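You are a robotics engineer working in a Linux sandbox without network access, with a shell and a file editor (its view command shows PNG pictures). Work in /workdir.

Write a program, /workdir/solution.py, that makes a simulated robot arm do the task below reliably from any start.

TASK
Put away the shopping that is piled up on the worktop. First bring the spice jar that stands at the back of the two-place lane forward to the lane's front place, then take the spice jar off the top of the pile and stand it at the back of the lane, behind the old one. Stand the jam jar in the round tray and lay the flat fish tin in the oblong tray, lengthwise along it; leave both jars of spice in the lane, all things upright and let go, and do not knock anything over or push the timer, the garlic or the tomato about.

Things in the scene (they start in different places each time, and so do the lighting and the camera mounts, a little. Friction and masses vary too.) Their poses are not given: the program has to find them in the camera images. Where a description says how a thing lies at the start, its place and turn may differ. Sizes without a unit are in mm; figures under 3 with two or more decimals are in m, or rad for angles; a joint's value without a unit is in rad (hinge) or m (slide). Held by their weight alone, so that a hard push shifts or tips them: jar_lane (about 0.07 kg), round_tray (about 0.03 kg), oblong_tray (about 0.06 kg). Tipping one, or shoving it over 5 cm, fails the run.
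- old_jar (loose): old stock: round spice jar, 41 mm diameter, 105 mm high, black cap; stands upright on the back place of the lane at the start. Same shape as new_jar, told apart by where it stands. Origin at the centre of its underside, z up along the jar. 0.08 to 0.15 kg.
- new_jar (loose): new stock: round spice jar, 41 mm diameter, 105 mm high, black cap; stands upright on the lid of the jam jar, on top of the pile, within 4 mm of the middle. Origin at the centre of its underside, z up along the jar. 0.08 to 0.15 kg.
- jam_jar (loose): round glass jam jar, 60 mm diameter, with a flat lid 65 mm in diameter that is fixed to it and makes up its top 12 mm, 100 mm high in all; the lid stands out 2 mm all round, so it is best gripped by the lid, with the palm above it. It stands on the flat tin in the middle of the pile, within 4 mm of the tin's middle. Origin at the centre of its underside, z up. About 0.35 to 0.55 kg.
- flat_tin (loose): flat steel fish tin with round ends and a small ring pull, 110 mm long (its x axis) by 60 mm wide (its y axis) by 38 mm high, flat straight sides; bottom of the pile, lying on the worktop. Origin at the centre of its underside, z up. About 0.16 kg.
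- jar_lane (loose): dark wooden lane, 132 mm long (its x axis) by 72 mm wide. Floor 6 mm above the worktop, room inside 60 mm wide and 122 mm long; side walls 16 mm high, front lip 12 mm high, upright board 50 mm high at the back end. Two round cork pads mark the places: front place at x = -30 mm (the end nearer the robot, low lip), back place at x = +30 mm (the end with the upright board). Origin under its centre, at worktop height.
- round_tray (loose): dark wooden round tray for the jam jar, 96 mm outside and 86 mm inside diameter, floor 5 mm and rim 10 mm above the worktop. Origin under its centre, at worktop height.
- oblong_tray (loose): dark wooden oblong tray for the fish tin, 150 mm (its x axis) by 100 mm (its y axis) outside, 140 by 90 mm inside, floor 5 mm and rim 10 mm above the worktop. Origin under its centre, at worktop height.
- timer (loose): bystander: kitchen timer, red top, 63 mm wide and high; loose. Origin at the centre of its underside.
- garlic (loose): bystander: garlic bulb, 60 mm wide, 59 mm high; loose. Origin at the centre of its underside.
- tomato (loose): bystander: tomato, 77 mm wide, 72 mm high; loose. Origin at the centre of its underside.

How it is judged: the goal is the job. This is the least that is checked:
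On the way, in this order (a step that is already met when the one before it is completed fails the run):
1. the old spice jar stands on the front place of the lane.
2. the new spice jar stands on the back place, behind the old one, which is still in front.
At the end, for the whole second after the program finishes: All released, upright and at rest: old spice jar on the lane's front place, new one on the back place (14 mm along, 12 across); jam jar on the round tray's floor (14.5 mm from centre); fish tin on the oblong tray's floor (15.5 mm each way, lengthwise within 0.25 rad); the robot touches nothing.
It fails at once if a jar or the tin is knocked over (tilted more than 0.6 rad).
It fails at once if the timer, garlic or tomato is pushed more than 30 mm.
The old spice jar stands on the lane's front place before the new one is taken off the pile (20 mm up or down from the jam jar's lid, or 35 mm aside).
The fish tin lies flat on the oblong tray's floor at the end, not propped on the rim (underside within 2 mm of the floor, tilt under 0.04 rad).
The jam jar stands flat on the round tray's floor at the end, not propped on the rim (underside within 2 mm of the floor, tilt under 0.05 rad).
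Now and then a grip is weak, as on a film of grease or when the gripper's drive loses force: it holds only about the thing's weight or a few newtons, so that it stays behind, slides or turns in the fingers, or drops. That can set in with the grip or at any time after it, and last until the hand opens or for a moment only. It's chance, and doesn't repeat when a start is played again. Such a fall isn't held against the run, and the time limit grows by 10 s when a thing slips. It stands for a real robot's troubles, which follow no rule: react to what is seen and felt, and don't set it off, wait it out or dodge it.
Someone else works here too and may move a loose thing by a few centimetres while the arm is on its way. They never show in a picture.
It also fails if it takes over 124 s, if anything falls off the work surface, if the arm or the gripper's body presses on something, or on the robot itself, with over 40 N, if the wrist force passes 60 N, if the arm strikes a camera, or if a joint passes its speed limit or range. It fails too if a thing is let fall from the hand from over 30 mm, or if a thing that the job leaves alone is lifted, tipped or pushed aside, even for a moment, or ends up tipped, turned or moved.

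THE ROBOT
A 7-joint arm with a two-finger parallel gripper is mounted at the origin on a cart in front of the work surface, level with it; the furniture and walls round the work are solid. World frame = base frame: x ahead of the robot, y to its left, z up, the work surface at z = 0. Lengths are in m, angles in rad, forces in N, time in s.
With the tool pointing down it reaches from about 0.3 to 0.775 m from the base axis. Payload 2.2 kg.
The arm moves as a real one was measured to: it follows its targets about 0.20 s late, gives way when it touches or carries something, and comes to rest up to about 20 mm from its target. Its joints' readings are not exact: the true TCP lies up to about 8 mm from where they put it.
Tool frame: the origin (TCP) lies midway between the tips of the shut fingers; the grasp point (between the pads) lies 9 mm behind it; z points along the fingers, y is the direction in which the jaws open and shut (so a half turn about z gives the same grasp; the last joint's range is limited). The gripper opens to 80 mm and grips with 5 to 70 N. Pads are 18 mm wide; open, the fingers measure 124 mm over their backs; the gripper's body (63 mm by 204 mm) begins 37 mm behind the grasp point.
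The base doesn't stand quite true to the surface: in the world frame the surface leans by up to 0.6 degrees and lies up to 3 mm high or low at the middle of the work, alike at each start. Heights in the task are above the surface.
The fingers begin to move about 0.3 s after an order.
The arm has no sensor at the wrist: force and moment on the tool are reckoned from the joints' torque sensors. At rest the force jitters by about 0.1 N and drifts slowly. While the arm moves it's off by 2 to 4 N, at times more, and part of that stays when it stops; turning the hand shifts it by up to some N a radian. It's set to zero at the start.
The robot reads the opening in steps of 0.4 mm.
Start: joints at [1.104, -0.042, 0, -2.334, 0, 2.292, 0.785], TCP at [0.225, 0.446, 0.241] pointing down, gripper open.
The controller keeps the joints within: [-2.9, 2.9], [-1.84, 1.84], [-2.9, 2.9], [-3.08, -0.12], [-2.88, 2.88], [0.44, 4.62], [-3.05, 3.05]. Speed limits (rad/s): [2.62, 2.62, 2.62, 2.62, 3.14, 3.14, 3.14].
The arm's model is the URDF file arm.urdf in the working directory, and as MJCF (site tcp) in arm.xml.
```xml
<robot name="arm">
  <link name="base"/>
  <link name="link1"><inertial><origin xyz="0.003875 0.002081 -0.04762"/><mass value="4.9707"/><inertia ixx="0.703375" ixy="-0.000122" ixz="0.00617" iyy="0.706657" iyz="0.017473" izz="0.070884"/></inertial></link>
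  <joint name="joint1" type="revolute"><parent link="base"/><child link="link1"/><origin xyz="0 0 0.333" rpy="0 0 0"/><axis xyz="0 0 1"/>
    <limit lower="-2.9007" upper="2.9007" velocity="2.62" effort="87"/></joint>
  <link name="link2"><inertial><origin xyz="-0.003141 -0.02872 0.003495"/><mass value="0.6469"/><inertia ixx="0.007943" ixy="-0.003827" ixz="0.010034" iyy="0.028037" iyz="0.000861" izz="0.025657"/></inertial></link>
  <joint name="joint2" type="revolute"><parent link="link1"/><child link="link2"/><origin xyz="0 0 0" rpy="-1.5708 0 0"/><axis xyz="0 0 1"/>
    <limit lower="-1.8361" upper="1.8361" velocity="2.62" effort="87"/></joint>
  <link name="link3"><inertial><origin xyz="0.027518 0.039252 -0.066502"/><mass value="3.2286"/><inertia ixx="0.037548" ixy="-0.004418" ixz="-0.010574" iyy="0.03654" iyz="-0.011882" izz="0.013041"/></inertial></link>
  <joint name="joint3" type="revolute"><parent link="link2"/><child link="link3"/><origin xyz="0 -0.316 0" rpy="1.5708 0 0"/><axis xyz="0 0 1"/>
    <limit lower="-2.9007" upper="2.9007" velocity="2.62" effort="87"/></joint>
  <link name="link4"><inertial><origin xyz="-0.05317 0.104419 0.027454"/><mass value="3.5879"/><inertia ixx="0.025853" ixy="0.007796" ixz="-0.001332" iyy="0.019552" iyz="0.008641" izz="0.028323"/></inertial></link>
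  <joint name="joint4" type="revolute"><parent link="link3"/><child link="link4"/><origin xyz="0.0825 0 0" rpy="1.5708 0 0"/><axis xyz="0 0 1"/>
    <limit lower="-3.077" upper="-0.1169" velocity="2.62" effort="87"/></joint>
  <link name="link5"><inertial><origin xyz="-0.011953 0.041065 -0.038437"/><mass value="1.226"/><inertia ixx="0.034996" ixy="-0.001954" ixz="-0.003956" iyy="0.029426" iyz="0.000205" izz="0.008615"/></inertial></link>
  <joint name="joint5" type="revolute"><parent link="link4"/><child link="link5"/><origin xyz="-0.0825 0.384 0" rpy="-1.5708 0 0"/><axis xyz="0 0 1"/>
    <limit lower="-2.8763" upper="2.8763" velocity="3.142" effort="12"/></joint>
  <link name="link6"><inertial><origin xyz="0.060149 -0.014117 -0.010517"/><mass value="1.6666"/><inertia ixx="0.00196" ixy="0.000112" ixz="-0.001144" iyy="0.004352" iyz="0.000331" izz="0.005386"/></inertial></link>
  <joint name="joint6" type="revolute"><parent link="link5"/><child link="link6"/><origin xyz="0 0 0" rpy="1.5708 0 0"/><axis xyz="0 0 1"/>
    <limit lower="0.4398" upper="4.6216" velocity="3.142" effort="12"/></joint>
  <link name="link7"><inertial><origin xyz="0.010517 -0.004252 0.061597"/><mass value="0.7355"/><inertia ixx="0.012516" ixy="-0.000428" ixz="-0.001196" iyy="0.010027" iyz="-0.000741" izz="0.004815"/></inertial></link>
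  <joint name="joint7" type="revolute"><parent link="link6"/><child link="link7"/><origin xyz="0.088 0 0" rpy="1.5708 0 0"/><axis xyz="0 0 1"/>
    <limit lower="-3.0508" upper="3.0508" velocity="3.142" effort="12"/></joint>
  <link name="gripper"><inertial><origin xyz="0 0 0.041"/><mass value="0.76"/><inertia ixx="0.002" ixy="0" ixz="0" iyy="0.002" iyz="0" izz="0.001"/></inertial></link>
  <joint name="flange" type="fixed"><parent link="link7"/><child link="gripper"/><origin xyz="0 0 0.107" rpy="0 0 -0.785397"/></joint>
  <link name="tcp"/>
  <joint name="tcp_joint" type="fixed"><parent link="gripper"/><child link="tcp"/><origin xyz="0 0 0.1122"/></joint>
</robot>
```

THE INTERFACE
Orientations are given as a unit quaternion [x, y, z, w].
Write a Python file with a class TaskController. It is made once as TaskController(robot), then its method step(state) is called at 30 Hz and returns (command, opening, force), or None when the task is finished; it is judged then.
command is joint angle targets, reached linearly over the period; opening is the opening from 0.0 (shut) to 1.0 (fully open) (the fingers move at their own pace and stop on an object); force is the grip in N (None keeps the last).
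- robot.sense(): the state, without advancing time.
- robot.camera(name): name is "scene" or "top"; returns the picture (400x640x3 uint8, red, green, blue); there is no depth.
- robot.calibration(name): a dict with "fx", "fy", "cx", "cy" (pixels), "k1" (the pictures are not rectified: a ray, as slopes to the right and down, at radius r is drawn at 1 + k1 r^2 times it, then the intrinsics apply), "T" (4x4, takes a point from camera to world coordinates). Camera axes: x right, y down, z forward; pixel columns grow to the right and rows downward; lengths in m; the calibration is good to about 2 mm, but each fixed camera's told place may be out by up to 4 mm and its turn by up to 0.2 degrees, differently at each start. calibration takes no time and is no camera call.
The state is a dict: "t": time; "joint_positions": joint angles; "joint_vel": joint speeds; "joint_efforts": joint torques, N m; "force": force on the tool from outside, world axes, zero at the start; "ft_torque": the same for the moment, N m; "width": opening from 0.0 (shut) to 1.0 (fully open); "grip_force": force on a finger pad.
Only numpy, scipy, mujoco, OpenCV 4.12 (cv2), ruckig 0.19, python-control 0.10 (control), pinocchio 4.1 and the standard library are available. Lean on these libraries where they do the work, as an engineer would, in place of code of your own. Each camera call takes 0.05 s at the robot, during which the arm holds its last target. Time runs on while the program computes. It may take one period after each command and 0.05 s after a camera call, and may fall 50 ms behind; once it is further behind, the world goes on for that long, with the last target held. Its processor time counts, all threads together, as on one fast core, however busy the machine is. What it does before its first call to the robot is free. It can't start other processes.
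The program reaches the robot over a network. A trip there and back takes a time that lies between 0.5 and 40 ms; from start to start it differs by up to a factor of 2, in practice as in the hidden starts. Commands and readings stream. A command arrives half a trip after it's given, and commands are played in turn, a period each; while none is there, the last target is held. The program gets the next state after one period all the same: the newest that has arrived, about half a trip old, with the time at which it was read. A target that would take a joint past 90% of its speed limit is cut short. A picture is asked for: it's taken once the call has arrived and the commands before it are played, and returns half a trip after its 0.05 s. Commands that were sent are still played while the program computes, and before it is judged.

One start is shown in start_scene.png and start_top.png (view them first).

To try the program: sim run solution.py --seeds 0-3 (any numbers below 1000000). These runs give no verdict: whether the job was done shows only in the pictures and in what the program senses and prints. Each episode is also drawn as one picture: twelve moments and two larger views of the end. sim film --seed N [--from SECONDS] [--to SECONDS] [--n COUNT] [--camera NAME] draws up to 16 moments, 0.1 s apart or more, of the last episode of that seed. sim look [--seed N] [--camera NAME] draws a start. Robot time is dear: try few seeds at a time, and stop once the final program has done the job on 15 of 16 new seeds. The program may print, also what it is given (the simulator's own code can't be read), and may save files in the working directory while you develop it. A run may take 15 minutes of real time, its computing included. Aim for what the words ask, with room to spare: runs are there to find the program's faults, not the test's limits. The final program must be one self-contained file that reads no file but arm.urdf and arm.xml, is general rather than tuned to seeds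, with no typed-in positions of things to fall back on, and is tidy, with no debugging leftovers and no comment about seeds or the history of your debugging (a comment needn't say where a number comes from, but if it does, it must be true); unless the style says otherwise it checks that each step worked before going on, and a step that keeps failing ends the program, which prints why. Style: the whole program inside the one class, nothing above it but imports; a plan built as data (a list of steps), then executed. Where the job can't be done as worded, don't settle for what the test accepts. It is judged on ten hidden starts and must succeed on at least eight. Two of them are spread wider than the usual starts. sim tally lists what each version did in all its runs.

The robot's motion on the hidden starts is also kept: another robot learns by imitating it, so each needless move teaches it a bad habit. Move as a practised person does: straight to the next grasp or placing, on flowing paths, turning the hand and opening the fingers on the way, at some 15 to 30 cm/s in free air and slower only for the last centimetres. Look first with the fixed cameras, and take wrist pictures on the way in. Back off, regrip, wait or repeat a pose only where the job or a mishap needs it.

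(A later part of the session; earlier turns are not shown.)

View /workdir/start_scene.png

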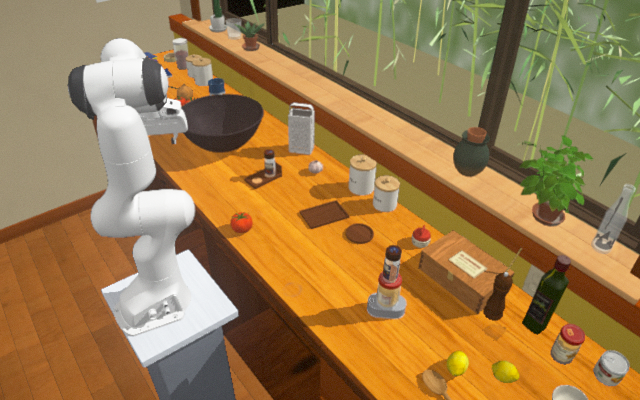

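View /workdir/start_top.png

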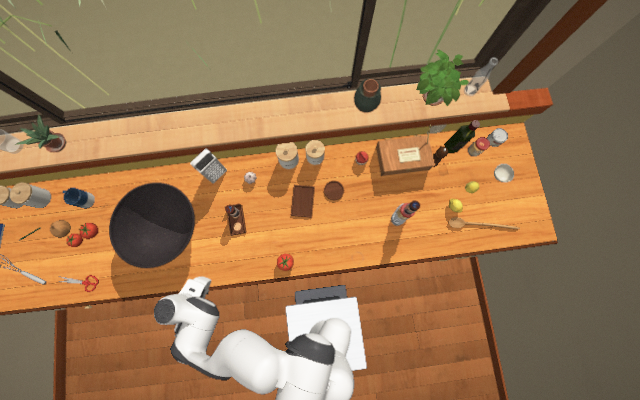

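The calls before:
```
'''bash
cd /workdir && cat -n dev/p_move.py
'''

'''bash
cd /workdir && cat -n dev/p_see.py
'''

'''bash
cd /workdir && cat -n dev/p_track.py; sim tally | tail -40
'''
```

```text
     1	
     2	    # ------------------------------------------------------------------ moving
     3	    # A place of the hand is (x, y, z, yaw, lean), and its path is a sum of strokes. A stroke is two smooth changes
     4	    # of velocity, so strokes can overlap, be added while others run, or be cut short, and the path stays smooth.
     5	
     6	    def _coordinates(self, pose):
     7	        """The place of a hand pose, with the yaw on the turn that the last joint is on."""
     8	        q = self.state["joint_positions"]
     9	        near = q[0] + q[2] - q[6] + np.pi / 4
    10	        return np.r_[pose[:3, 3], near + self._wrap(self._yaw(pose) - near, 2 * np.pi), np.arcsin(pose[2, 1])]
    11	
    12	    def _here(self):
    13	        return self._coordinates(self._hand(self.state["joint_positions"]))
    14	
    15	    def _now(self):
    16	        """The path's clock, which waits when the commands have been held up."""
    17	        return self.state["t"] - self.held_up
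    18	
    19	    def _soon(self):
    20	        """The earliest time at which the path can still be changed."""
    21	        return self._now() + self.DELAY + .03
    22	
    23	    def _gap(self):
    24	        return self.state["width"] * .080
    25	
    26	    def _stand_at(self, place):
    27	        self.origin, self.changes = np.array(place), np.zeros((0, 7))
    28	
    29	    @staticmethod
    30	    def _covered(changes, times):
    31	        """The way covered at the given times by velocity changes, each (time, ramp, velocity)."""
    32	        age, ramp = np.subtract.outer(times, changes[:, 0]), changes[:, 1]
    33	        u = np.clip(age / ramp, 0, 1)
    34	        return (ramp * (u ** 3 - u ** 4 / 2) + np.maximum(age - ramp, 0)) @ changes[:, 2:]
    35	
    36	    def _path(self, times):
    37	        return self.origin + self._covered(self.changes, times)
    38	
    39	    def _end_time(self):
    40	        return np.max(self.changes[:, 0] + self.changes[:, 1], initial=0)
    41	
    42	    def _end(self):
    43	        return self._path(self._end_time())
    44	
    45	    def _stroke(self, shift, start, speed, ramp=RAMP):
    46	        shift = np.asarray(shift, float)
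    47	        cruise = max(np.linalg.norm(shift[:3]) / speed, abs(shift[3]) / self.TURN_RATE, abs(shift[4]) / .6, .8 * ramp)
    48	        return np.array([[start, ramp, *(shift / cruise)], [start + cruise, ramp, *(-shift / cruise)]])
    49	
    50	    def _add(self, stroke):
    51	        if self._end_time() < self._now():
    52	            self._stand_at(self._end())
    53	        self.changes = np.vstack([self.changes, stroke])
    54	
    55	    def _brake(self):
    56	        begun = self.changes[self.changes[:, 0] < self._soon()]
    57	        velocity = begun[:, 2:].sum(0)
    58	        ramp = np.clip(1.4 * np.linalg.norm(velocity * [1, 1, 1, .2, .2]), .1, .35)
    59	        self.changes = np.vstack([begun, [self._soon(), ramp, *-velocity]])
    60	
    61	    def _joints_for(self, place, q):
    62	        """Joint readings that put the hand at a place, with the elbow upright."""
    63	        goal = np.linalg.solve(self._base(), self._pose(place[:3], *place[3:]))
    64	        q = q.copy()
    65	        for _ in range(3):
    66	            pose, jacobian = self._kinematics(q + self.arm_error[6:])
    67	            square = np.vstack([jacobian, np.eye(7)[2]])
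    68	            miss = np.r_[self._difference(goal, pose), -q[2]]
    69	            q += np.linalg.solve(square.T @ square + 1e-5 * np.eye(7), square.T @ miss)
    70	        return np.clip(q, self.LOWER, self.UPPER), jacobian
    71	
    72	    @staticmethod
    73	    def _difference(goal, pose):
    74	        return np.r_[goal[:3, 3] - pose[:3, 3], cv2.Rodrigues(goal[:3, :3] @ pose[:3, :3].T)[0].ravel()]
    75	
    76	    def _steer(self):
    77	        """Joint targets that make the soft, late arm keep to the path."""
    78	        now = self._now()
    79	        wanted = self._path(now)
    80	        miss = self._difference(self._pose(wanted[:3], *wanted[3:]), self._hand(self.state["joint_positions"]))
    81	        if self.touching:
    82	            miss[:] = 0
    83	        beyond = miss - np.clip(miss, -np.repeat([.0003, .003], 3), np.repeat([.0003, .003], 3))
    84	        limit = np.repeat([.02, .08], 3)
    85	        self.push = np.clip(self.push + 2.5 * beyond * min(now - self.steered_at, .1), -limit, limit)
    86	        self.steered_at = now
    87	
    88	        dt = .04
    89	        before, place, after = self._path(now + self.DELAY + self.lead + np.array([-dt, 0, dt]))
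    90	        self.q, jacobian = self._joints_for(place, self.q)
    91	        to_joints = np.linalg.inv(np.vstack([jacobian, np.eye(7)[2]]))[:, :6]
    92	        per_place = np.c_[to_joints[:, [0, 1, 2, 5]], to_joints[:, 3:5] @ [np.cos(place[3]), np.sin(place[3])]]
    93	        rate = per_place @ (after - before) / (2 * dt)
    94	        acceleration = per_place @ (after - 2 * place + before) / dt ** 2
    95	        inertial = np.zeros(7)
    96	        mujoco.mj_makeM(self.model, self.data)
    97	        mujoco.mj_mulM(self.model, self.data, inertial, acceleration)
    98	        torque = (inertial + (self.JOINT_DAMPER + jacobian.T @ self.TOOL_DAMPER @ jacobian) @ rate
    99	                  + self.FRICTION * np.tanh((rate + 1.5 * to_joints @ beyond) / .015)
   100	                  + jacobian[2] * (self.SAG + self.load))
   101	        spring = self.JOINT_SPRING + jacobian.T @ self.TOOL_SPRING @ jacobian
   102	        correction = self.push + .5 * np.clip(miss, -limit, limit)
   103	        return np.clip(self.q + np.linalg.solve(spring, torque) + to_joints @ correction, self.LOWER, self.UPPER)
   104	
   105	    def _obstacles(self, without=()):
   106	        """Points (x, y, height) on the tops of the things and the clutter."""
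   107	        grid = self._grid(.01, 0)
   108	        points = [np.c_[grid[self.clutter > 0][:, :2], self.clutter[self.clutter > 0]], self.bumps]
   109	        for name, pose in self.poses.items():
   110	            if name not in without:
   111	                for part in self.SHAPES[name]:
   112	                    rim = self._prism(part)[0][::2]
   113	                    points.append(np.c_[rim, np.full(len(rim), part[6])] @ pose[:3, :3].T + pose[:3, 3])
   114	        return np.vstack(points)
   115	
   116	    def _hand_blocks(self, opening):
   117	        """The hand as blocks: (x, half length, half width, corner radius, height of the underside)."""
   118	        return [(0, .028, .102, .012, .046), (0, .011, opening / 2 + .020, .002, 0)]
   119	
   120	    def _held_block(self):
   121	        _, _, a, b, r = self.SHAPES[self.held][-1][:5]
   122	        return self.in_hand[0, 3], a + .001, b + .001, r, self.in_hand[2, 3]
   123	
   124	    @staticmethod
   125	    def _distances(places, block, points):
   126	        """From a block of the hand, at each place, to each point: the level distance, and the underside's height there."""
   127	        x, a, b, r, bottom = block
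   128	        dx, dy = points[:, 0] - places[:, :1], points[:, 1] - places[:, 1:2]
   129	        c, s, lean = np.cos(places[:, 3:4]), np.sin(places[:, 3:4]), places[:, 4:]
   130	        side = c * dy - s * dx + bottom * np.sin(lean)
   131	        b = b * np.cos(lean) + .04 * np.maximum(-np.sign(side) * np.sin(lean), 0)
   132	        u, v = abs(c * dx + s * dy - x) - a + r, abs(side) - b + r
   133	        level = np.hypot(np.maximum(u, 0), np.maximum(v, 0)) + np.minimum(np.maximum(u, v), 0) - r
   134	        return level, bottom * np.cos(lean) + np.clip(side, -b, b) * np.tan(lean)
   135	
   136	    def _travel(self, goal):
   137	        """Lays an arc over whatever is in the way, to a stop above goal. Returns when the level part starts and ends."""
   138	        start, now = self._end(), self._soon()
   139	        shift = (goal - start) * self.LEVEL
   140	        across = self._stroke(shift, 0, self.SPEED)
   141	        times = np.linspace(0, across[1, 0] + self.RAMP, 40)
   142	        places = start + self._covered(across, times)
   143	        gone = np.linalg.norm((places - start) * self.LENGTHS, axis=1)
   144	        margin = np.minimum(.004 + .2 * gone, .035)
   145	        blocks = self._hand_blocks(max(self.opening, self._gap()))
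   146	        if self.held:
   147	            blocks.append(self._held_block())
   148	        points = self._obstacles()
   149	        floor = np.full(len(times), min(start[2], goal[2]))
   150	        for block in blocks:
   151	            level, underside = self._distances(places, block, points)
   152	            needed = np.where(level < margin[:, None], points[:, 2] - underside, -block[4])
   153	            floor = np.maximum(floor, needed.max(1) + self.CLEARANCE)
   154	        last = max(goal[2], floor[-1])
   155	        top = max(floor.max(), start[2], last)
   156	        floor = np.where(gone > .002, floor - .004, -1)
   157	
   158	        def clears(stroke, begin):
   159	            return (self._path(begin + times)[:, 2] + self._covered(stroke, begin + times)[:, 2] >= floor).all()
   160	
   161	        def earliest(test, first):
   162	            return next((t for t in first + np.arange(0, 4, .05) if test(t)), first + 4)
   163	
   164	        # Rise and fall as gently as can be done without losing time.
   165	        speeds = [speed for speed in (.06, .09, .13, .18, .24) if speed * times[-1] > .7 * abs(top - start[2])] + [.24]
   166	        rises = [self._stroke(self.UP * (top - start[2]), now, speed) for speed in speeds]
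   167	        begins = [earliest(lambda t: clears(rise, t), now) for rise in rises]
   168	        begin = min(begins)
   169	        self._add(rises[begins.index(begin)])
   170	        self._add(self._stroke(shift, begin, self.SPEED))
   171	        falls = []
   172	        for speed in (.06, .09, .13, .18, .24):
   173	            def fall(t):
   174	                return self._stroke(self.UP * (last - top), t, speed)
   175	            first = max(now, begin + times[-1] - fall(0)[1, 0] - self.RAMP + .1)
   176	            falls.append(fall(earliest(lambda t: clears(fall(t), begin), first)))
   177	        self._add(min(falls, key=lambda stroke: round(stroke[1, 0], 2)))
   178	        return begin, begin + times[-1]
```

```text
     1	
     2	    # ------------------------------------------------------------------ geometry
     3	
     4	    @staticmethod
     5	    def _pose(position, yaw=0.0, lean=0.0):
     6	        """A pose turned by yaw about the vertical, then leant about its own x axis."""
     7	        c, s, cl, sl = np.cos(yaw), np.sin(yaw), np.cos(lean), np.sin(lean)
     8	        x, y, z = position
     9	        return np.array([[c, -s * cl, s * sl, x], [s, c * cl, -c * sl, y], [0, sl, cl, z], [0, 0, 0, 1.0]])
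    10	
    11	    @staticmethod
    12	    def _yaw(pose):
    13	        return np.arctan2(pose[1, 0], pose[0, 0])
    14	
    15	    @staticmethod
    16	    def _wrap(angle, period=np.pi):
    17	        return (angle + period / 2) % period - period / 2
    18	
    19	    @staticmethod
    20	    def _twist(twist, centre):
    21	        """The motion that turns by twist[3:] about centre and shifts by twist[:3]."""
    22	        motion = np.eye(4)
    23	        motion[:3, :3] = cv2.Rodrigues(np.array(twist[3:], float))[0]
    24	        motion[:3, 3] = centre + twist[:3] - motion[:3, :3] @ centre
    25	        return motion
    26	
    27	    @staticmethod
    28	    def _twist_rows(points, slopes, centre):
    29	        """How far each edge point moves across its edge, in pixels, per unit of twist about centre."""
    30	        return np.hstack([slopes, np.cross(points - centre, slopes)])
    31	
    32	    def _kinematics(self, q):
    33	        """The hand's pose (at the TCP, z up) and its Jacobian, both in the base frame."""
    34	        self.data.qpos[:] = q
    35	        mujoco.mj_kinematics(self.model, self.data)
    36	        mujoco.mj_comPos(self.model, self.data)
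    37	        jacobian = np.zeros((6, 7))
    38	        mujoco.mj_jacSite(self.model, self.data, jacobian[:3], jacobian[3:], 0)
    39	        pose = np.eye(4)
    40	        pose[:3, :3] = self.data.site_xmat[0].reshape(3, 3) * [1, -1, -1]
    41	        pose[:3, 3] = self.data.site_xpos[0]
    42	        return pose, jacobian
    43	
    44	    def _link(self, number):
    45	        """A link's pose in the base frame, as of the last call of _kinematics."""
    46	        frame = np.eye(4)
    47	        frame[:3, :3], frame[:3, 3] = self.data.xmat[number].reshape(3, 3), self.data.xpos[number]
    48	        return frame
    49	
    50	    def _base(self):
    51	        return self._twist(self.arm_error[:6], self.middle)
    52	
    53	    def _hand(self, q):
    54	        """The hand's pose for joint readings q, with what the cameras have taught about the arm."""
    55	        return self._base() @ self._kinematics(q + self.arm_error[6:])[0]
    56	
    57	    def _prism(self, part):
    58	        """A part's rim (points, tangents, outward normals) and its bounding planes, in its own frame."""
    59	        if part not in self.prisms:
    60	            x, y, a, b, r, z0, z1, _ = part
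    61	            turn = np.linspace(0, 2 * np.pi, 720, endpoint=False) + .001
    62	            ring = np.c_[np.cos(turn), np.sin(turn)]
    63	            dense = np.sign(ring) * [a - r, b - r] + r * ring + [x, y]
    64	            closed = np.vstack([dense, dense[:1]])
    65	            along = np.r_[0, np.cumsum(np.linalg.norm(np.diff(closed, axis=0), axis=1))]
    66	            count = max(12, int(along[-1] / .005))
    67	            at = (np.arange(count) + .5) * along[-1] / count
    68	            rim = np.c_[np.interp(at, along, closed[:, 0]), np.interp(at, along, closed[:, 1])]
    69	            normal = ring[np.minimum(np.searchsorted(along, at), 719)]
    70	            sides = np.c_[np.cos(np.arange(12) * np.pi / 6), np.sin(np.arange(12) * np.pi / 6)]
    71	            planes = np.vstack([np.c_[sides, np.zeros(12), -(dense @ sides.T).max(0)],
    72	                                [0, 0, 1, -z1], [0, 0, -1, z0]])
    73	            self.prisms[part] = rim, normal, dense[::10], planes
    74	        return self.prisms[part]
    75	
    76	    def _solids(self, shape, pose):
    77	        """The parts of a shape as (bounding planes, colour)."""
    78	        inverse = np.linalg.inv(pose)
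    79	        return [(self._prism(part)[3] @ inverse, part[7]) for part in shape]
    80	
    81	    def _arm_solids(self, q, opening):
    82	        """Generous hulls round the arm's links, then the hand's body (two) and the fingers (two)."""
    83	        hand, base = self._hand(q), self._base()
    84	        links = {2: (0, -.15, 0, .09, .26, .13), 3: (.04, .02, -.04, .12, .11, .12),
    85	                 4: (-.04, .05, .01, .12, .13, .11), 5: (0, .035, -.10, .065, .10, .17),
    86	                 6: (.04, .01, 0, .10, .08, .06), 7: (.01, .01, .055, .065, .065, .06)}
    87	        solids = self._solids([(0, 0, .11, .11, .11, 0, .42, -1)], base)
    88	        for link, (x, y, z, a, b, c) in links.items():
    89	            solids += self._solids([(x, y, a, b, .05, z - c, z + c, -1)], base @ self._link(link))
    90	        solids += self._solids([(0, 0, .024, .104, .012, .044, .080, -1), (0, 0, .034, .106, .02, .070, .14, -1)], hand)
    91	        for side in (-1, 1):
    92	            finger = hand @ self._pose((0, side * (opening / 2 + .011), 0))
    93	            solids += self._solids([(0, 0, .012, .012, .002, -.002, .046, -1)], finger)
    94	        return solids
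    95	
    96	    @staticmethod
    97	    def _ray_hits(eye, points, solids):
    98	        """For each ray from eye through a point and each solid: whether it is hit, and where (point = 1)."""
    99	        planes = np.array([solid[0] for solid in solids], np.float32)
   100	        rate = planes[..., :3] @ (points - eye).T.astype(np.float32)
   101	        where = -(planes[..., :3] @ eye + planes[..., 3]).astype(np.float32)[..., None] / (rate + 1e-12)
   102	        enter = np.where(rate < 0, where, -np.inf).max(1)
   103	        return enter < np.where(rate >= 0, where, np.inf).min(1), enter
   104	
   105	    # ------------------------------------------------------------------ pictures
   106	
   107	    def _project(self, camera, points):
   108	        lens = self.lenses[camera]
   109	        local = (points - lens["T"][:3, 3]) @ lens["T"][:3, :3]
   110	        ray = local[..., :2] / local[..., 2:]
   111	        ray = ray * (1 + lens["k1"] * (ray ** 2).sum(-1, keepdims=True))
   112	        return ray * [lens["fx"], lens["fy"]] + [lens["cx"], lens["cy"]]
   113	
   114	    @staticmethod
   115	    def _sample(image, pixels):
   116	        return cv2.remap(image, pixels.astype(np.float32), None, cv2.INTER_LINEAR, borderMode=cv2.BORDER_REPLICATE)
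   117	
   118	    def _grid(self, step, z):
   119	        x, y = np.meshgrid(np.arange(*self.AREA[:2], step), np.arange(*self.AREA[2:], step), indexing="ij")
   120	        return np.dstack([x, y, np.full_like(x, z)])
   121	
   122	    def _view(self, camera, picture, q, opening):
   123	        """A picture as maps of how dark, pale, red and light it is. Pale and red are blind to shadows."""
   124	        wood = np.median(self._sample(picture, self._project(camera, self._grid(.03, 0))).reshape(-1, 3), axis=0)
   125	        (red, green, blue, total), maps = self.scratch, self.maps[camera]
   126	        dark, pale, ruddy, light = np.split(maps, 4)
   127	        self.scratch[:3] = picture.transpose(2, 0, 1)
   128	        cv2.addWeighted(red, 1, green, 1, 40, total)
   129	        cv2.log(total, light)
   130	        light -= np.log(wood[0] + wood[1] + 40)
   131	        np.negative(light, out=dark)
   132	        cv2.addWeighted(red, 2, green, -2 * wood[0] / wood[1], 0, ruddy)
   133	        ruddy /= total
   134	        total += blue
   135	        cv2.addWeighted(blue, 3.5, red, -3.5 * wood[2] / wood[0], 0, pale)
   136	        pale /= total
   137	        return {"camera": camera, "maps": maps, "rows": len(picture),
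   138	                "q": q, "opening": opening, "arm": self._arm_solids(q, opening)}
   139	
   140	    def _outline(self, view, shape, pose, others):
   141	        """The points of a shape's outline that show in a view, given the other solids in the scene."""
   142	        camera = view["camera"]
   143	        eye = self.lenses[camera]["T"][:3, 3]
   144	        local_eye = (eye - pose[:3, 3]) @ pose[:3, :3]
   145	        rows = []
   146	        for index, part in enumerate(shape):
   147	            rim, normal, dense, _ = self._prism(part)
   148	            z0, z1 = part[5:7]
   149	            facing = ((local_eye[:2] - rim) * normal).sum(1) > 0
   150	            heights = np.where(facing == (local_eye[2] > z1), z0, z1)
   151	            flat = np.zeros(len(rim))
   152	            rows.append(np.c_[rim, heights, -normal[:, 1], normal[:, 0], flat, normal, flat, flat + index])
   153	            ahead = np.array(part[:2]) - local_eye[:2]
   154	            if z1 - z0 > .008 and np.hypot(*ahead) > 2 * max(part[2:4]):
   155	                left = np.array([-ahead[1], ahead[0]]) / np.hypot(*ahead)
   156	                for side in (left, -left):
   157	                    x, y = dense[np.argmax(dense @ side)]
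   158	                    rows.append([(x, y, z, 0, 0, 1, *side, 0, index) for z in np.arange(z0 + .003, z1 - .002, .005)])
   159	        rows = np.vstack(rows)
   160	        points = rows[:, :3] @ pose[:3, :3].T + pose[:3, 3]
   161	        tangents, outward = rows[:, 3:6] @ pose[:3, :3].T, rows[:, 6:9] @ pose[:3, :3].T
   162	        index = rows[:, 9].astype(int)
   163	        colour = np.array([part[7] for part in shape])[index]
   164	
   165	        pixels = self._project(camera, points)
   166	        motion = (self._project(camera, points + .001 * np.eye(3)[:, None]) - pixels).transpose(1, 2, 0) / .001
   167	        along = np.einsum("nij,nj->ni", motion, tangents)
   168	        length = np.linalg.norm(along, axis=1)
   169	        normal = np.c_[along[:, 1], -along[:, 0]] / (length[:, None] + 1e-9)
   170	        slopes = np.einsum("ni,nij->nj", normal, motion)
   171	        sign = np.sign((slopes * outward).sum(1))[:, None]
   172	        normal, slopes = normal * sign, slopes * sign
   173	
   174	        # An edge is of no use if something hides it or if the same colour goes on beyond it.
   175	        solids = self._solids(shape, pose) + others
   176	        beyond = points + 1.2 * slopes / ((slopes ** 2).sum(1, keepdims=True) + 1e-9)
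   177	        hit, enter = self._ray_hits(eye, np.vstack([points, beyond]), solids)
   178	        count = len(points)
   179	        foreign = np.arange(len(solids))[:, None] != index
   180	        front = hit & (enter < .999)
   181	        hidden = (front[:, :count] | front[:, count:]) & foreign
   182	        hidden[:len(shape), colour == self.LIGHT] = False
   183	        alike = hit[:, count:] & foreign & (np.array([solid[1] for solid in solids])[:, None] == colour)
   184	        keep = ~(hidden | alike).any(0) & (pixels > 4).all(1) & (pixels < [636, view["rows"] - 4]).all(1)
   185	        pixels = pixels + np.outer(colour, [0, view["rows"]])
   186	        return {"points": points[keep], "pixels": pixels[keep], "normal": normal[keep], "motion": motion[keep],
   187	                "slopes": slopes[keep], "length": np.minimum(length[keep] * .005, 1.5), "colour": colour[keep]}
   188	
   189	    def _contrast(self, view, outline, shifts):
   190	        """For each shift of the thing, how many pixels of its outline the picture bears out."""
   191	        if not len(outline["points"]):
   192	            return np.zeros(len(shifts))
   193	        pixels = outline["pixels"][:, None] + shifts @ outline["motion"].transpose(0, 2, 1)
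   194	        step = 1.1 * outline["normal"][:, None]
   195	        drop = np.maximum(self._sample(view["maps"], pixels - step) - self._sample(view["maps"], pixels + step), 0)
   196	        return outline["length"] @ (drop ** 2 / (drop ** 2 + .03))
   197	
   198	    def _edges(self, view, outline, reach):
   199	        """How far outside each outline point the edge is in the picture (pixels), and what that is worth."""
   200	        if not len(outline["points"]):
   201	            return np.zeros(0), np.zeros(0)
   202	        offsets = np.arange(-4, 4.1, .5)
   203	        profile = self._sample(view["maps"], outline["pixels"][:, None] + offsets[:, None] * outline["normal"][:, None])
   204	        drop, offsets = profile[:, :-2] - profile[:, 2:], offsets[1:-1]
   205	        peaks = (drop[:, 1:-1] >= drop[:, :-2]) & (drop[:, 1:-1] > drop[:, 2:])
   206	        merit = peaks * drop[:, 1:-1] * np.exp(-.5 * (offsets[1:-1] / reach) ** 2)
   207	        best, rows = merit.argmax(1) + 1, np.arange(len(drop))
   208	        before, peak, after = drop[rows, best - 1], drop[rows, best], drop[rows, best + 1]
   209	        miss = offsets[best] + .25 * (after - before) / np.maximum(2 * peak - before - after, 1e-6)
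   210	        weight = (merit.max(1) > 0) * np.clip((peak - .05) / .15, 0, 1) * outline["length"]
   211	        weight *= profile[rows, np.minimum(best + 5, profile.shape[1] - 1)] < self.BLENDS_IN[outline["colour"]]
   212	        miss = np.clip(miss, -4, 4)
   213	        return miss, weight / (1 + (miss / (.5 * reach)) ** 2) / self.EDGE_NOISE ** 2
   214	
   215	    # ------------------------------------------------------------------ finding things
   216	
   217	    def _others(self, view, names):
   218	        """Whatever may hide the named things in a view."""
   219	        solids = list(view["arm"])
   220	        if self.held and self.held not in names:
   221	            solids += self._solids(self.SHAPES[self.held], self._hand(view["q"]) @ self.in_hand)
   222	        for name, pose in self.poses.items():
   223	            if name not in names:
   224	                shape = self.SHAPES[name]
   225	                if name in self.FLOORS:
   226	                    shape = [shape[0][:6] + (self.FLOORS[name], self.DARK)] + shape[1:2]
   227	                solids += self._solids(shape, pose)
   228	        return solids
   229	
   230	    def _group_outlines(self, view, poses):
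   231	        others = self._others(view, poses)
   232	        for name, pose in poses.items():
   233	            mates = [s for n, p in poses.items() if n != name and n not in self.FLOORS
   234	                     for s in self._solids(self.SHAPES[n], p)]
   235	            yield self._outline(view, self.SHAPES[name], pose, others + mates)
   236	
   237	    def _match(self, views, poses, shifts=np.zeros((1, 3))):
   238	        """For things shifted together: the outline borne out for each shift, and the outline on show."""
   239	        found, shown = np.zeros(len(shifts)), 0.0
   240	        for view in views:
   241	            for outline in self._group_outlines(view, poses):
   242	                found += self._contrast(view, outline, shifts)
   243	                shown += outline["length"].sum()
   244	        return found, shown
   245	
   246	    def _search(self, views, poses, span, turns=(0,)):
   247	        """The best match of things moved together by up to span and turned by one of turns."""
   248	        steps = np.arange(-span, span + 1e-6, .004)
   249	        shifts = np.array([(x, y, 0) for x in steps for y in steps])
   250	        centre = next(iter(poses.values()))[:3, 3]
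   251	        for name, pose in poses.items():
   252	            for other, taken in self.poses.items():
   253	                if other not in poses and abs(taken[2, 3] - pose[2, 3]) < .02 and (name in self.FLOORS) == (other in self.FLOORS):
   254	                    shifts = shifts[np.linalg.norm(shifts + (pose - taken)[:3, 3], axis=1) > .035]
   255	        best = 0.0, poses
   256	        if not len(shifts):
   257	            return best
   258	        for turn in turns:
   259	            turned = {n: self._twist(np.array([0, 0, 0, 0, 0, turn]), centre) @ p for n, p in poses.items()}
   260	            found, shown = self._match(views, turned, shifts)
   261	            score = found.max() / (shown + 10)
   262	            if score > best[0]:
   263	                best = score, {n: self._pose(shifts[found.argmax()]) @ p for n, p in turned.items()}
   264	        return best
   265	
   266	    def _fit(self, views, name, pose, freedom):
   267	        """Draws a thing's outline onto the edges in the views. freedom's columns are the twists it may well have made."""
   268	        others = [self._others(view, [name]) for view in views]
   269	        total = np.zeros(freedom.shape[1])
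   270	        for reach in (2.5, 1.5, 1.0):
   271	            normal, gradient = np.eye(len(total)), -total
   272	            for view, solids in zip(views, others):
   273	                outline = self._outline(view, self.SHAPES[name], pose, solids)
   274	                miss, weight = self._edges(view, outline, reach)
   275	                miss = miss - self.swell[view["camera"]][outline["colour"]]
   276	                rows = self._twist_rows(outline["points"], outline["slopes"], pose[:3, 3]) @ freedom
   277	                normal, gradient = normal + rows.T * weight @ rows, gradient + rows.T @ (weight * miss)
   278	            change = np.linalg.solve(normal, gradient)
   279	            total = total + change
   280	            pose = self._twist(freedom @ change, pose[:3, 3]) @ pose
   281	        return pose
   282	
   283	    def _slide(self, name, doubt):
   284	        """The freedom of a thing that can only slide and turn on what it stands on."""
   285	        return np.diag([doubt, doubt, 0, 0, 0, 0 if name in self.ROUND else 20 * doubt])
   286	
   287	    def _plan_view(self, view, colour, z):
   288	        pixels = self._project(view["camera"], self._grid(self.CELL, z))
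   289	        return self._sample(view["maps"][colour * view["rows"]:(colour + 1) * view["rows"]], pixels)
   290	
   291	    def _peaks(self, score, count):
   292	        """The highest peaks of a map over the grid that lie within the arm's reach, as (cell, point)."""
   293	        grid = self._grid(self.CELL, 0)
   294	        radius = np.hypot(grid[..., 0], grid[..., 1])
   295	        is_peak = (score >= cv2.dilate(score, np.ones((13, 13)))) & (radius > .33) & (radius < .82)
   296	        cells = np.argwhere(is_peak)[np.argsort(-score[is_peak])[:count]]
   297	        return [(tuple(cell), grid[tuple(cell)]) for cell in cells]
   298	
   299	    def _holder_guesses(self, views, name):
   300	        """Likely poses of the lane or a tray, from the footprint that is darker than its surroundings in both views."""
   301	        dark = sum(share * np.clip(self._plan_view(view, self.DARK, .01), 0, 1.8) for share, view in zip((.35, .65), views))
   302	        _, _, a, b, r = self.SHAPES[name][0][:5]
   303	        x, y = np.meshgrid(*[np.arange(-26, 27) * self.CELL] * 2, indexing="ij")
   304	        yaws = [0.0] if name in self.ROUND else np.arange(-8, 8) * np.pi / 16
   305	        scores = []
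   306	        for yaw in yaws:
   307	            u, v = x * np.cos(yaw) + y * np.sin(yaw), y * np.cos(yaw) - x * np.sin(yaw)
   308	            out = np.hypot(np.maximum(abs(u) - a + r, 0), np.maximum(abs(v) - b + r, 0)) - r
   309	            inside, around = out <= 0, (out > .003) & (out < .018)
   310	            if name == "jar_lane":
   311	                pad = np.hypot(u + .030, v)
   312	                kernel = .3 * (pad < .014) / (pad < .014).sum() + .7 * around / around.sum()
   313	                inside &= pad > .02
   314	            else:
   315	                kernel = around / around.sum()
   316	            scores.append(cv2.filter2D(dark, -1, inside / inside.sum() - kernel))
   317	        return [self._pose(point, yaws[np.argmax([score[cell] for score in scores])])
   318	                for cell, point in self._peaks(np.max(scores, axis=0), 5)]
   319	
   320	    def _pile_guesses(self, views):
   321	        """Likely places of the pile: where both cameras see red at the lid's height and dark at the cap's."""
   322	        red = [cv2.blur(np.clip(self._plan_view(view, self.RED, .134), 0, .6), (15, 15)) for view in views]
   323	        dark = [cv2.blur(np.clip(self._plan_view(view, self.DARK, .238), 0, .9), (9, 9)) for view in views]
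   324	        return [point for _, point in self._peaks(red[0] * red[1] * dark[0] * dark[1], 3)]
   325	
   326	    def _survey(self, views):
   327	        """Finds everything from scratch. Returns the names of the things that were not found."""
   328	        self.poses, scores = {}, {}
   329	        piles = [{"jam_jar": self._pose(p + [0, 0, .038]), "new_jar": self._pose(p + [0, 0, .138])}
   330	                 for p in self._pile_guesses(views)]
   331	        _, found = max((self._search(views, pile, .044) for pile in piles), key=lambda trial: trial[0])
   332	        scores["jam_jar"], found = self._search(views, found, .012)
   333	        self.poses.update(found)
   334	        tin = self._pose(found["jam_jar"][:3, 3] * [1, 1, 0])
   335	        scores["flat_tin"], found = self._search(views, {"flat_tin": tin}, .008, np.arange(16) * np.pi / 16)
   336	        self.poses.update(found)
   337	        for name in ("jar_lane", "oblong_tray", "round_tray"):
   338	            trials = [(0.0, {})]
   339	            for pose in self._holder_guesses(views, name):
   340	                if all(np.hypot(*(pose - other)[:2, 3]) > .06 for other in self.poses.values()):
   341	                    group = {name: pose}
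   342	                    if name == "jar_lane":
   343	                        group["old_jar"] = pose @ self._pose((.030, 0, .006))
   344	                    trials.append(self._search(views, group, .012, (0,) if name in self.ROUND else (-.1, 0, .1)))
   345	            scores[name], found = max(trials, key=lambda trial: trial[0])
   346	            self.poses.update(found)
   347	        missing = [name for name, score in scores.items() if score < (.5 if name in self.FLOORS else .35)]
   348	        if not missing:
   349	            self._true_cameras(views)
   350	        return missing
   351	
   352	    def _true_cameras(self, views):
   353	        """Adjusts the things, the cameras and the lean of the worktop together until both views agree."""
   354	        names = list(self.poses)
   355	        spread = np.concatenate([[0, 0, .002, .006, .006, 0]] + [[.0025] * 3 + [.002] * 3 + [.3] * 4] * 2
   356	                                + [self._slide(name, .02).diagonal() for name in names])
   357	        total = np.zeros(len(spread))
   358	        told = {camera: self.lenses[camera]["T"] for camera in self.CAMERAS}
   359	        for reach in (2.5, 2.0, 1.2, 1.0, 1.0):
   360	            normal, gradient = np.eye(len(spread)), -total
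   361	            for k, view in enumerate(views):
   362	                camera, own = view["camera"], 6 + 10 * k
   363	                for i, name in enumerate(names):
   364	                    outline = self._outline(view, self.SHAPES[name], self.poses[name], self._others(view, [name]))
   365	                    miss, weight = self._edges(view, outline, reach)
   366	                    points, slopes = outline["points"], outline["slopes"]
   367	                    rows = np.zeros((len(miss), len(spread)))
   368	                    rows[:, :6] = -self._twist_rows(points, slopes, self.middle)
   369	                    rows[:, own:own + 6] = -self._twist_rows(points, slopes, told[camera][:3, 3])
   370	                    rows[:, own + 6:own + 10] = np.eye(4)[outline["colour"]]
   371	                    rows[:, 26 + 6 * i:32 + 6 * i] = self._twist_rows(points, slopes, self.poses[name][:3, 3])
   372	                    rows *= spread
   373	                    normal += rows.T * weight @ rows
   374	                    gradient = gradient + rows.T @ (weight * (miss - self.swell[camera][outline["colour"]]))
   375	            change = np.linalg.solve(normal, gradient)
   376	            total += change
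   377	            self.arm_error[:6] = (total * spread)[:6]
   378	            for k, camera in enumerate(self.CAMERAS):
   379	                own = (total * spread)[6 + 10 * k:16 + 10 * k]
   380	                self.lenses[camera]["T"] = self._base() @ self._twist(own[:6], told[camera][:3, 3]) @ told[camera]
   381	                self.swell[camera] = own[6:]
   382	            for i, name in enumerate(names):
   383	                twist = (change * spread)[26 + 6 * i:32 + 6 * i]
   384	                self.poses[name] = self._twist(twist, self.poses[name][:3, 3]) @ self.poses[name]
   385	            self._keep_stacked()
   386	
   387	    def _keep_stacked(self):
   388	        """Until it is handled, a thing on the pile stays near the middle of the one below, whatever a poor view says."""
   389	        for upper, lower in self.stacked.items():
   390	            away = (self.poses[upper] - self.poses[lower])[:2, 3]
   391	            self.poses[upper][:2, 3] -= away * max(1 - .005 / (np.linalg.norm(away) + 1e-9), 0)
```

```text
     1	
     2	    # ------------------------------------------------------------------ keeping track
     3	
     4	    def _look(self, cameras=CAMERAS):
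     5	        """Takes pictures without stopping, and learns from them where the hand really is."""
     6	        views = []
     7	        for camera in reversed(cameras):
     8	            self.lead = .035    # the target stands still while the picture is taken, so set it ahead
     9	            yield
    10	            self.lead = 0.0
    11	            picture = self.robot.camera(camera)
    12	            self.state = self.robot.sense()
    13	            rate = np.array(self.state["joint_vel"])
    14	            view = self._view(camera, picture, self.state["joint_positions"] - self.SHUTTER * rate, self._gap())
    15	            if self.poses:
    16	                self._true_arm(view, rate)
    17	            if self.held:
    18	                self._reckon_hold()
    19	            views.insert(0, view)
    20	        return views
    21	
    22	    def _marks(self, view):
    23	        """The outline of the arm's marks in a view: the wrist cap from above, fingertips and palm from the side."""
    24	        hand = self._hand(view["q"])
    25	        if view["camera"] == "top":
    26	            return [self._outline(view, self.WRIST_CAP, self._base() @ self._link(6) @ self.WRIST_CAP_POSE, [])]
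    27	        others, count = self._others(view, []), len(view["arm"])
    28	        marks = [self._outline(view, self.FINGERTIP, hand @ self._pose((0, 0, 0), yaw) @ self._pose((0, view["opening"] / 2, 0)),
    29	                               others[:count - 2] + others[count:]) for yaw in (0, np.pi)]
    30	        palm = self._outline(view, self.PALM, hand, others[:count - 4] + others[count - 2:])
    31	        lower = (palm["points"] - hand[:3, 3]) @ hand[:3, 2] < self.PALM[0][5] + .0002
    32	        return marks + [{key: values[lower] for key, values in palm.items()}]
    33	
    34	    def _true_arm(self, view, rate):
    35	        """One step of a Kalman filter on the arm's errors. The marks' own place and the picture's time are in doubt too."""
    36	        base, centre = self._base(), self._hand(view["q"])[:3, 3]
    37	        jacobian = self._kinematics(view["q"])[1]
    38	        prior = np.zeros((17, 17))
    39	        prior[:13, :13] = self.arm_doubt + np.diag([.0005 ** 2] * 3 + [0] * 10)
    40	        prior[13:, 13:] = np.diag([.001, .001, .001, .006]) ** 2
    41	        information, total, start = np.linalg.inv(prior), np.zeros(17), self.arm_error.copy()
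    42	        for reach in (2.5, 1.5, 1.0):
    43	            normal, gradient = information.copy(), -information @ total
    44	            for outline in self._marks(view):
    45	                outline["pixels"] += outline["motion"] @ (total[13:16] + total[16] * jacobian[:3] @ rate)
    46	                miss, weight = self._edges(view, outline, reach)
    47	                miss = miss - self.swell[view["camera"]][outline["colour"]]
    48	                points, slopes = outline["points"], outline["slopes"]
    49	                joints = self._twist_rows(points, slopes, centre) @ jacobian
    50	                joints[:, 6] *= view["camera"] != "top"
    51	                rows = np.c_[self._twist_rows(points, slopes, self.middle), joints, slopes, joints @ rate]
    52	                normal += rows.T * weight @ rows
    53	                gradient += rows.T @ (weight * miss)
    54	            total += np.linalg.solve(normal, gradient)
    55	            self.arm_error = start + total[:13]
    56	        self.arm_doubt = np.linalg.inv(normal)[:13, :13]
    57	
    58	    def _score(self, views, name, pose):
    59	        """The share of a thing's outline that the views bear out, and how much of it is on show (pixels)."""
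    60	        found = shown = 0.0
    61	        for view in views:
    62	            outline = self._outline(view, self.SHAPES[name], pose, self._others(view, [name]))
    63	            if len(outline["points"]):
    64	                behind = self._sample(view["maps"], (outline["pixels"] + 2 * outline["normal"])[None])[0]
    65	                outline["length"] *= behind < self.BLENDS_IN[outline["colour"]]
    66	                found += self._contrast(view, outline, np.zeros((1, 3)))[0]
    67	                shown += outline["length"].sum()
    68	        return found / (shown + 3), shown
    69	
    70	    def _resting_height(self, name, point):
    71	        """The height of whatever a thing at this point would stand on."""
    72	        heights = [0.0]
    73	        for other, pose in self.poses.items():
    74	            _, _, a, b, r = self.SHAPES[other][0][:5]
    75	            place = np.array([[*pose[:3, 3], self._yaw(pose), 0]])
    76	            if other != name and self._distances(place, (0, a, b, r, 0), point[None])[0] < 0:
    77	                top = pose[2, 3] + self.FLOORS.get(other, self.SHAPES[other][-1][6])
    78	                if top < point[2] + .025:
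    79	                    heights.append(top)
    80	        return max(heights)
    81	
    82	    def _track(self, views, names):
    83	        """Follows the named things, from the bottom up. Returns those that should show but don't."""
    84	        lost = []
    85	        for name in sorted(names, key=lambda n: (self.poses[n][2, 3], n)):
    86	            old = self.poses[name]
    87	            pose = self._fit(views, name, old, self._slide(name, .004))
    88	            score, shown = self._score(views, name, pose)
    89	            yield
    90	            if shown < 24:
    91	                continue
    92	            if score < .72:
    93	                far = yield from self._seek(views, name, old, .064)
    94	                far_score, far_shown = self._score(views, name, far)
    95	                if far_score > max(score + .08, .5) and far_shown > 30:
    96	                    pose, score = far, far_score
    97	            if score < .35:
    98	                lost.append(name)
    99	                continue
   100	            if np.linalg.norm((pose - old)[:2, 3]) > .008:
   101	                self._carry_along(name, pose @ np.linalg.inv(old))
   102	            self.poses[name] = pose
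   103	        self._keep_stacked()
   104	        return lost
   105	
   106	    def _carry_along(self, name, motion):
   107	        """Moves whatever stands on a thing with it."""
   108	        base = self.poses[name]
   109	        for other, pose in self.poses.items():
   110	            if pose[2, 3] > base[2, 3] and np.linalg.norm((pose - base)[:2, 3]) < .045:
   111	                self.poses[other] = motion @ pose
   112	
   113	    def _seek(self, views, name, pose, span):
   114	        """The best place for a thing within span of where it was."""
   115	        best = -1.0, {name: pose}
   116	        for turn in (0,) if name in self.ROUND else (0, -.2, .2, -.4, .4):
   117	            best = max(best, self._search(views, {name: pose}, span, (turn,)), key=lambda trial: trial[0])
   118	            yield
   119	            if best[0] > .7:
   120	                break
   121	        pose = best[1][name].copy()
   122	        if name not in self.FLOORS:
   123	            pose[2, 3] = self._resting_height(name, pose[:3, 3])
   124	        pose = self._search(views, {name: pose}, .012)[1][name]
   125	        return self._fit(views, name, pose, self._slide(name, .01))
   126	
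   127	    def _map_clutter(self, views):
   128	        """Heights of whatever else stands about: where both views show no wood, less the known things."""
   129	        solid, heights = True, 0.0
   130	        foreign = [np.maximum(*np.split(view["maps"], 4)[self.PALE:self.RED + 1]) for view in views]
   131	        for z in np.arange(.03, .16, .015):
   132	            for view, image in zip(views, foreign):
   133	                solid = solid & (self._sample(image, self._project(view["camera"], self._grid(.01, z))) > .25)
   134	            heights = np.where(solid, z + .005, heights)
   135	        seen = self._sample(foreign[1], self._project("top", self._grid(.01, .035))) > .25
   136	        unsure = cv2.dilate((seen | (self.clutter > 0)).astype(np.uint8), np.ones((3, 3))) > 0
   137	        covered = np.zeros(seen.shape, np.uint8)
   138	        eye = self.lenses["top"]["T"][:3, 3]
   139	        covered[unsure] = self._ray_hits(eye, self._grid(.01, .035)[unsure], self._others(views[1], []))[0].any(0)
   140	        covered = cv2.dilate(covered, np.ones((3, 3))) > 0
   141	        known, self.clutter = self.clutter, np.where(covered | (self.clutter > .11), self.clutter, 0)
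   142	        count, labels = cv2.connectedComponents((seen & ~covered).astype(np.uint8))
   143	        for label in range(1, count):
   144	            blob = labels == label
   145	            if (heights[blob] > 0).sum() < 4:
   146	                continue
   147	            height = known[blob].max() or np.median(heights[blob & (heights > 0)])
   148	            self.clutter[blob] = height
   149	            if height > .11:
   150	                # Where the side view shows bare wood under a tall thing, what is seen from above is an overhang.
   151	                rays = self._grid(.01, .035)[blob] - eye
   152	                ground = eye + rays * (.01 - eye[2]) / rays[:, 2:]
   153	                bare = self._sample(foreign[0], self._project("scene", ground[None]))[0] < .38
   154	                rim = (eye + rays * (height - eye[2]) / rays[:, 2:])[bare]
   155	                if bare.sum() > 12:
   156	                    cells = np.rint((rim[:, :2] - self.AREA[::2]) / .01).astype(int)
   157	                    self.clutter[tuple(np.clip(cells, 0, np.array(blob.shape) - 1).T)] = height
   158	
   159	    def _reckon_hold(self):
   160	        """The held thing's pose in the hand. The jaws centre it, but friction can keep it askew to leaning jaws."""
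   161	        taken = np.linalg.solve(self._hand(self.taken_at), self.taken_from)
   162	        askew = -self.grasp["lean"] if self._gap() > self._width_of(self.held) + .0006 else 0
   163	        self.in_hand = self.slid @ self._pose((taken[0, 3], 0, 0), 0, askew) @ self._pose((0, 0, taken[2, 3]))
   164	
   165	    def _has_slid(self, view):
   166	        """Looks whether the held thing has slid down or swung in the fingers, and if so notes how it hangs now."""
   167	        name, hand = self.held, self._hand(view["q"])
   168	        pose, slides = hand @ self.in_hand, np.outer(np.arange(0, .032, .002), [0, 0, -1])
   169	        found, shown = self._match([view], {name: pose}, slides)
   170	        if shown < 15:
   171	            return False
   172	        if found.max() > 1.15 * found[0] + 2:
   173	            pose = self._pose(slides[found.argmax()]) @ pose
   174	        along, jaws, up = hand[:3, :3].T
   175	        swing = np.r_[np.cross(jaws, pose[:3, 3] - hand[:3, 3] - .009 * up), jaws]
   176	        freedom = np.c_[.002 * np.r_[along, 0, 0, 0], .0015 * np.r_[jaws, 0, 0, 0], .005 * np.r_[up, 0, 0, 0], .05 * swing]
   177	        pose = self._fit([view], name, pose, freedom)
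   178	        hangs = np.linalg.solve(hand, pose)
   179	        slide, swung = self.in_hand[2, 3] - hangs[2, 3], abs(self.in_hand[0, 2] - hangs[0, 2])
   180	        if slide < .005 and swung < .12:
   181	            return False
   182	        if self._score([view], name, pose)[0] < max(.5, self._score([view], name, hand @ self.in_hand)[0] + .1):
   183	            return False
   184	        self.slid = hangs @ np.linalg.inv(self.in_hand) @ self.slid
   185	        self.in_hand = hangs
   186	        return True
version 1, dev/cap.py: 2 runs, on seeds 0-1; peak wrist force 0 N, highest fall 0 mm, largest shift of a thing to be left alone 0 mm
version 2, dev/cap.py: 14 runs, on seeds 2-15; peak wrist force 0 N, highest fall 0 mm, largest shift of a thing to be left alone 0 mm
version 3, dev/ident.py: 1 runs, on seeds 10; peak wrist force 2 N, highest fall 0 mm, largest shift of a thing to be left alone 0 mm
version 4, dev/logged.py: 1 runs, on seeds 10; peak wrist force 9 N, highest fall 0 mm, largest shift of a thing to be left alone 0 mm
version 5, dev/logged.py: 4 runs, on seeds 0-3; peak wrist force 9 N, highest fall 0 mm, largest shift of a thing to be left alone 0 mm
version 6, dev/logged.py: 4 runs, on seeds 2-5; peak wrist force 19 N, highest fall 0 mm, largest shift of a thing to be left alone 0 mm
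version 7, dev/logged.py: 4 runs, on seeds 4-7; peak wrist force 11 N, highest fall 4 mm, largest shift of a thing to be left alone 0 mm
version 8, dev/logged.py: 8 runs, on seeds 20-27; peak wrist force 10 N, highest fall 2 mm, largest shift of a thing to be left alone 0 mm
version 9, dev/faulty.py: 2 runs, on seeds 25-26; peak wrist force 10 N, highest fall 58 mm, largest shift of a thing to be left alone 0 mm
version 10, dev/logged.py: 1 runs, on seeds 23; peak wrist force 8 N, highest fall 0 mm, largest shift of a thing to be left alone 0 mm
version 11, dev/logged.py: 6 runs, on seeds 30-35; peak wrist force 10 N, highest fall 0 mm, largest shift of a thing to be left alone 0 mm
The program as it stands hasn't run.
```

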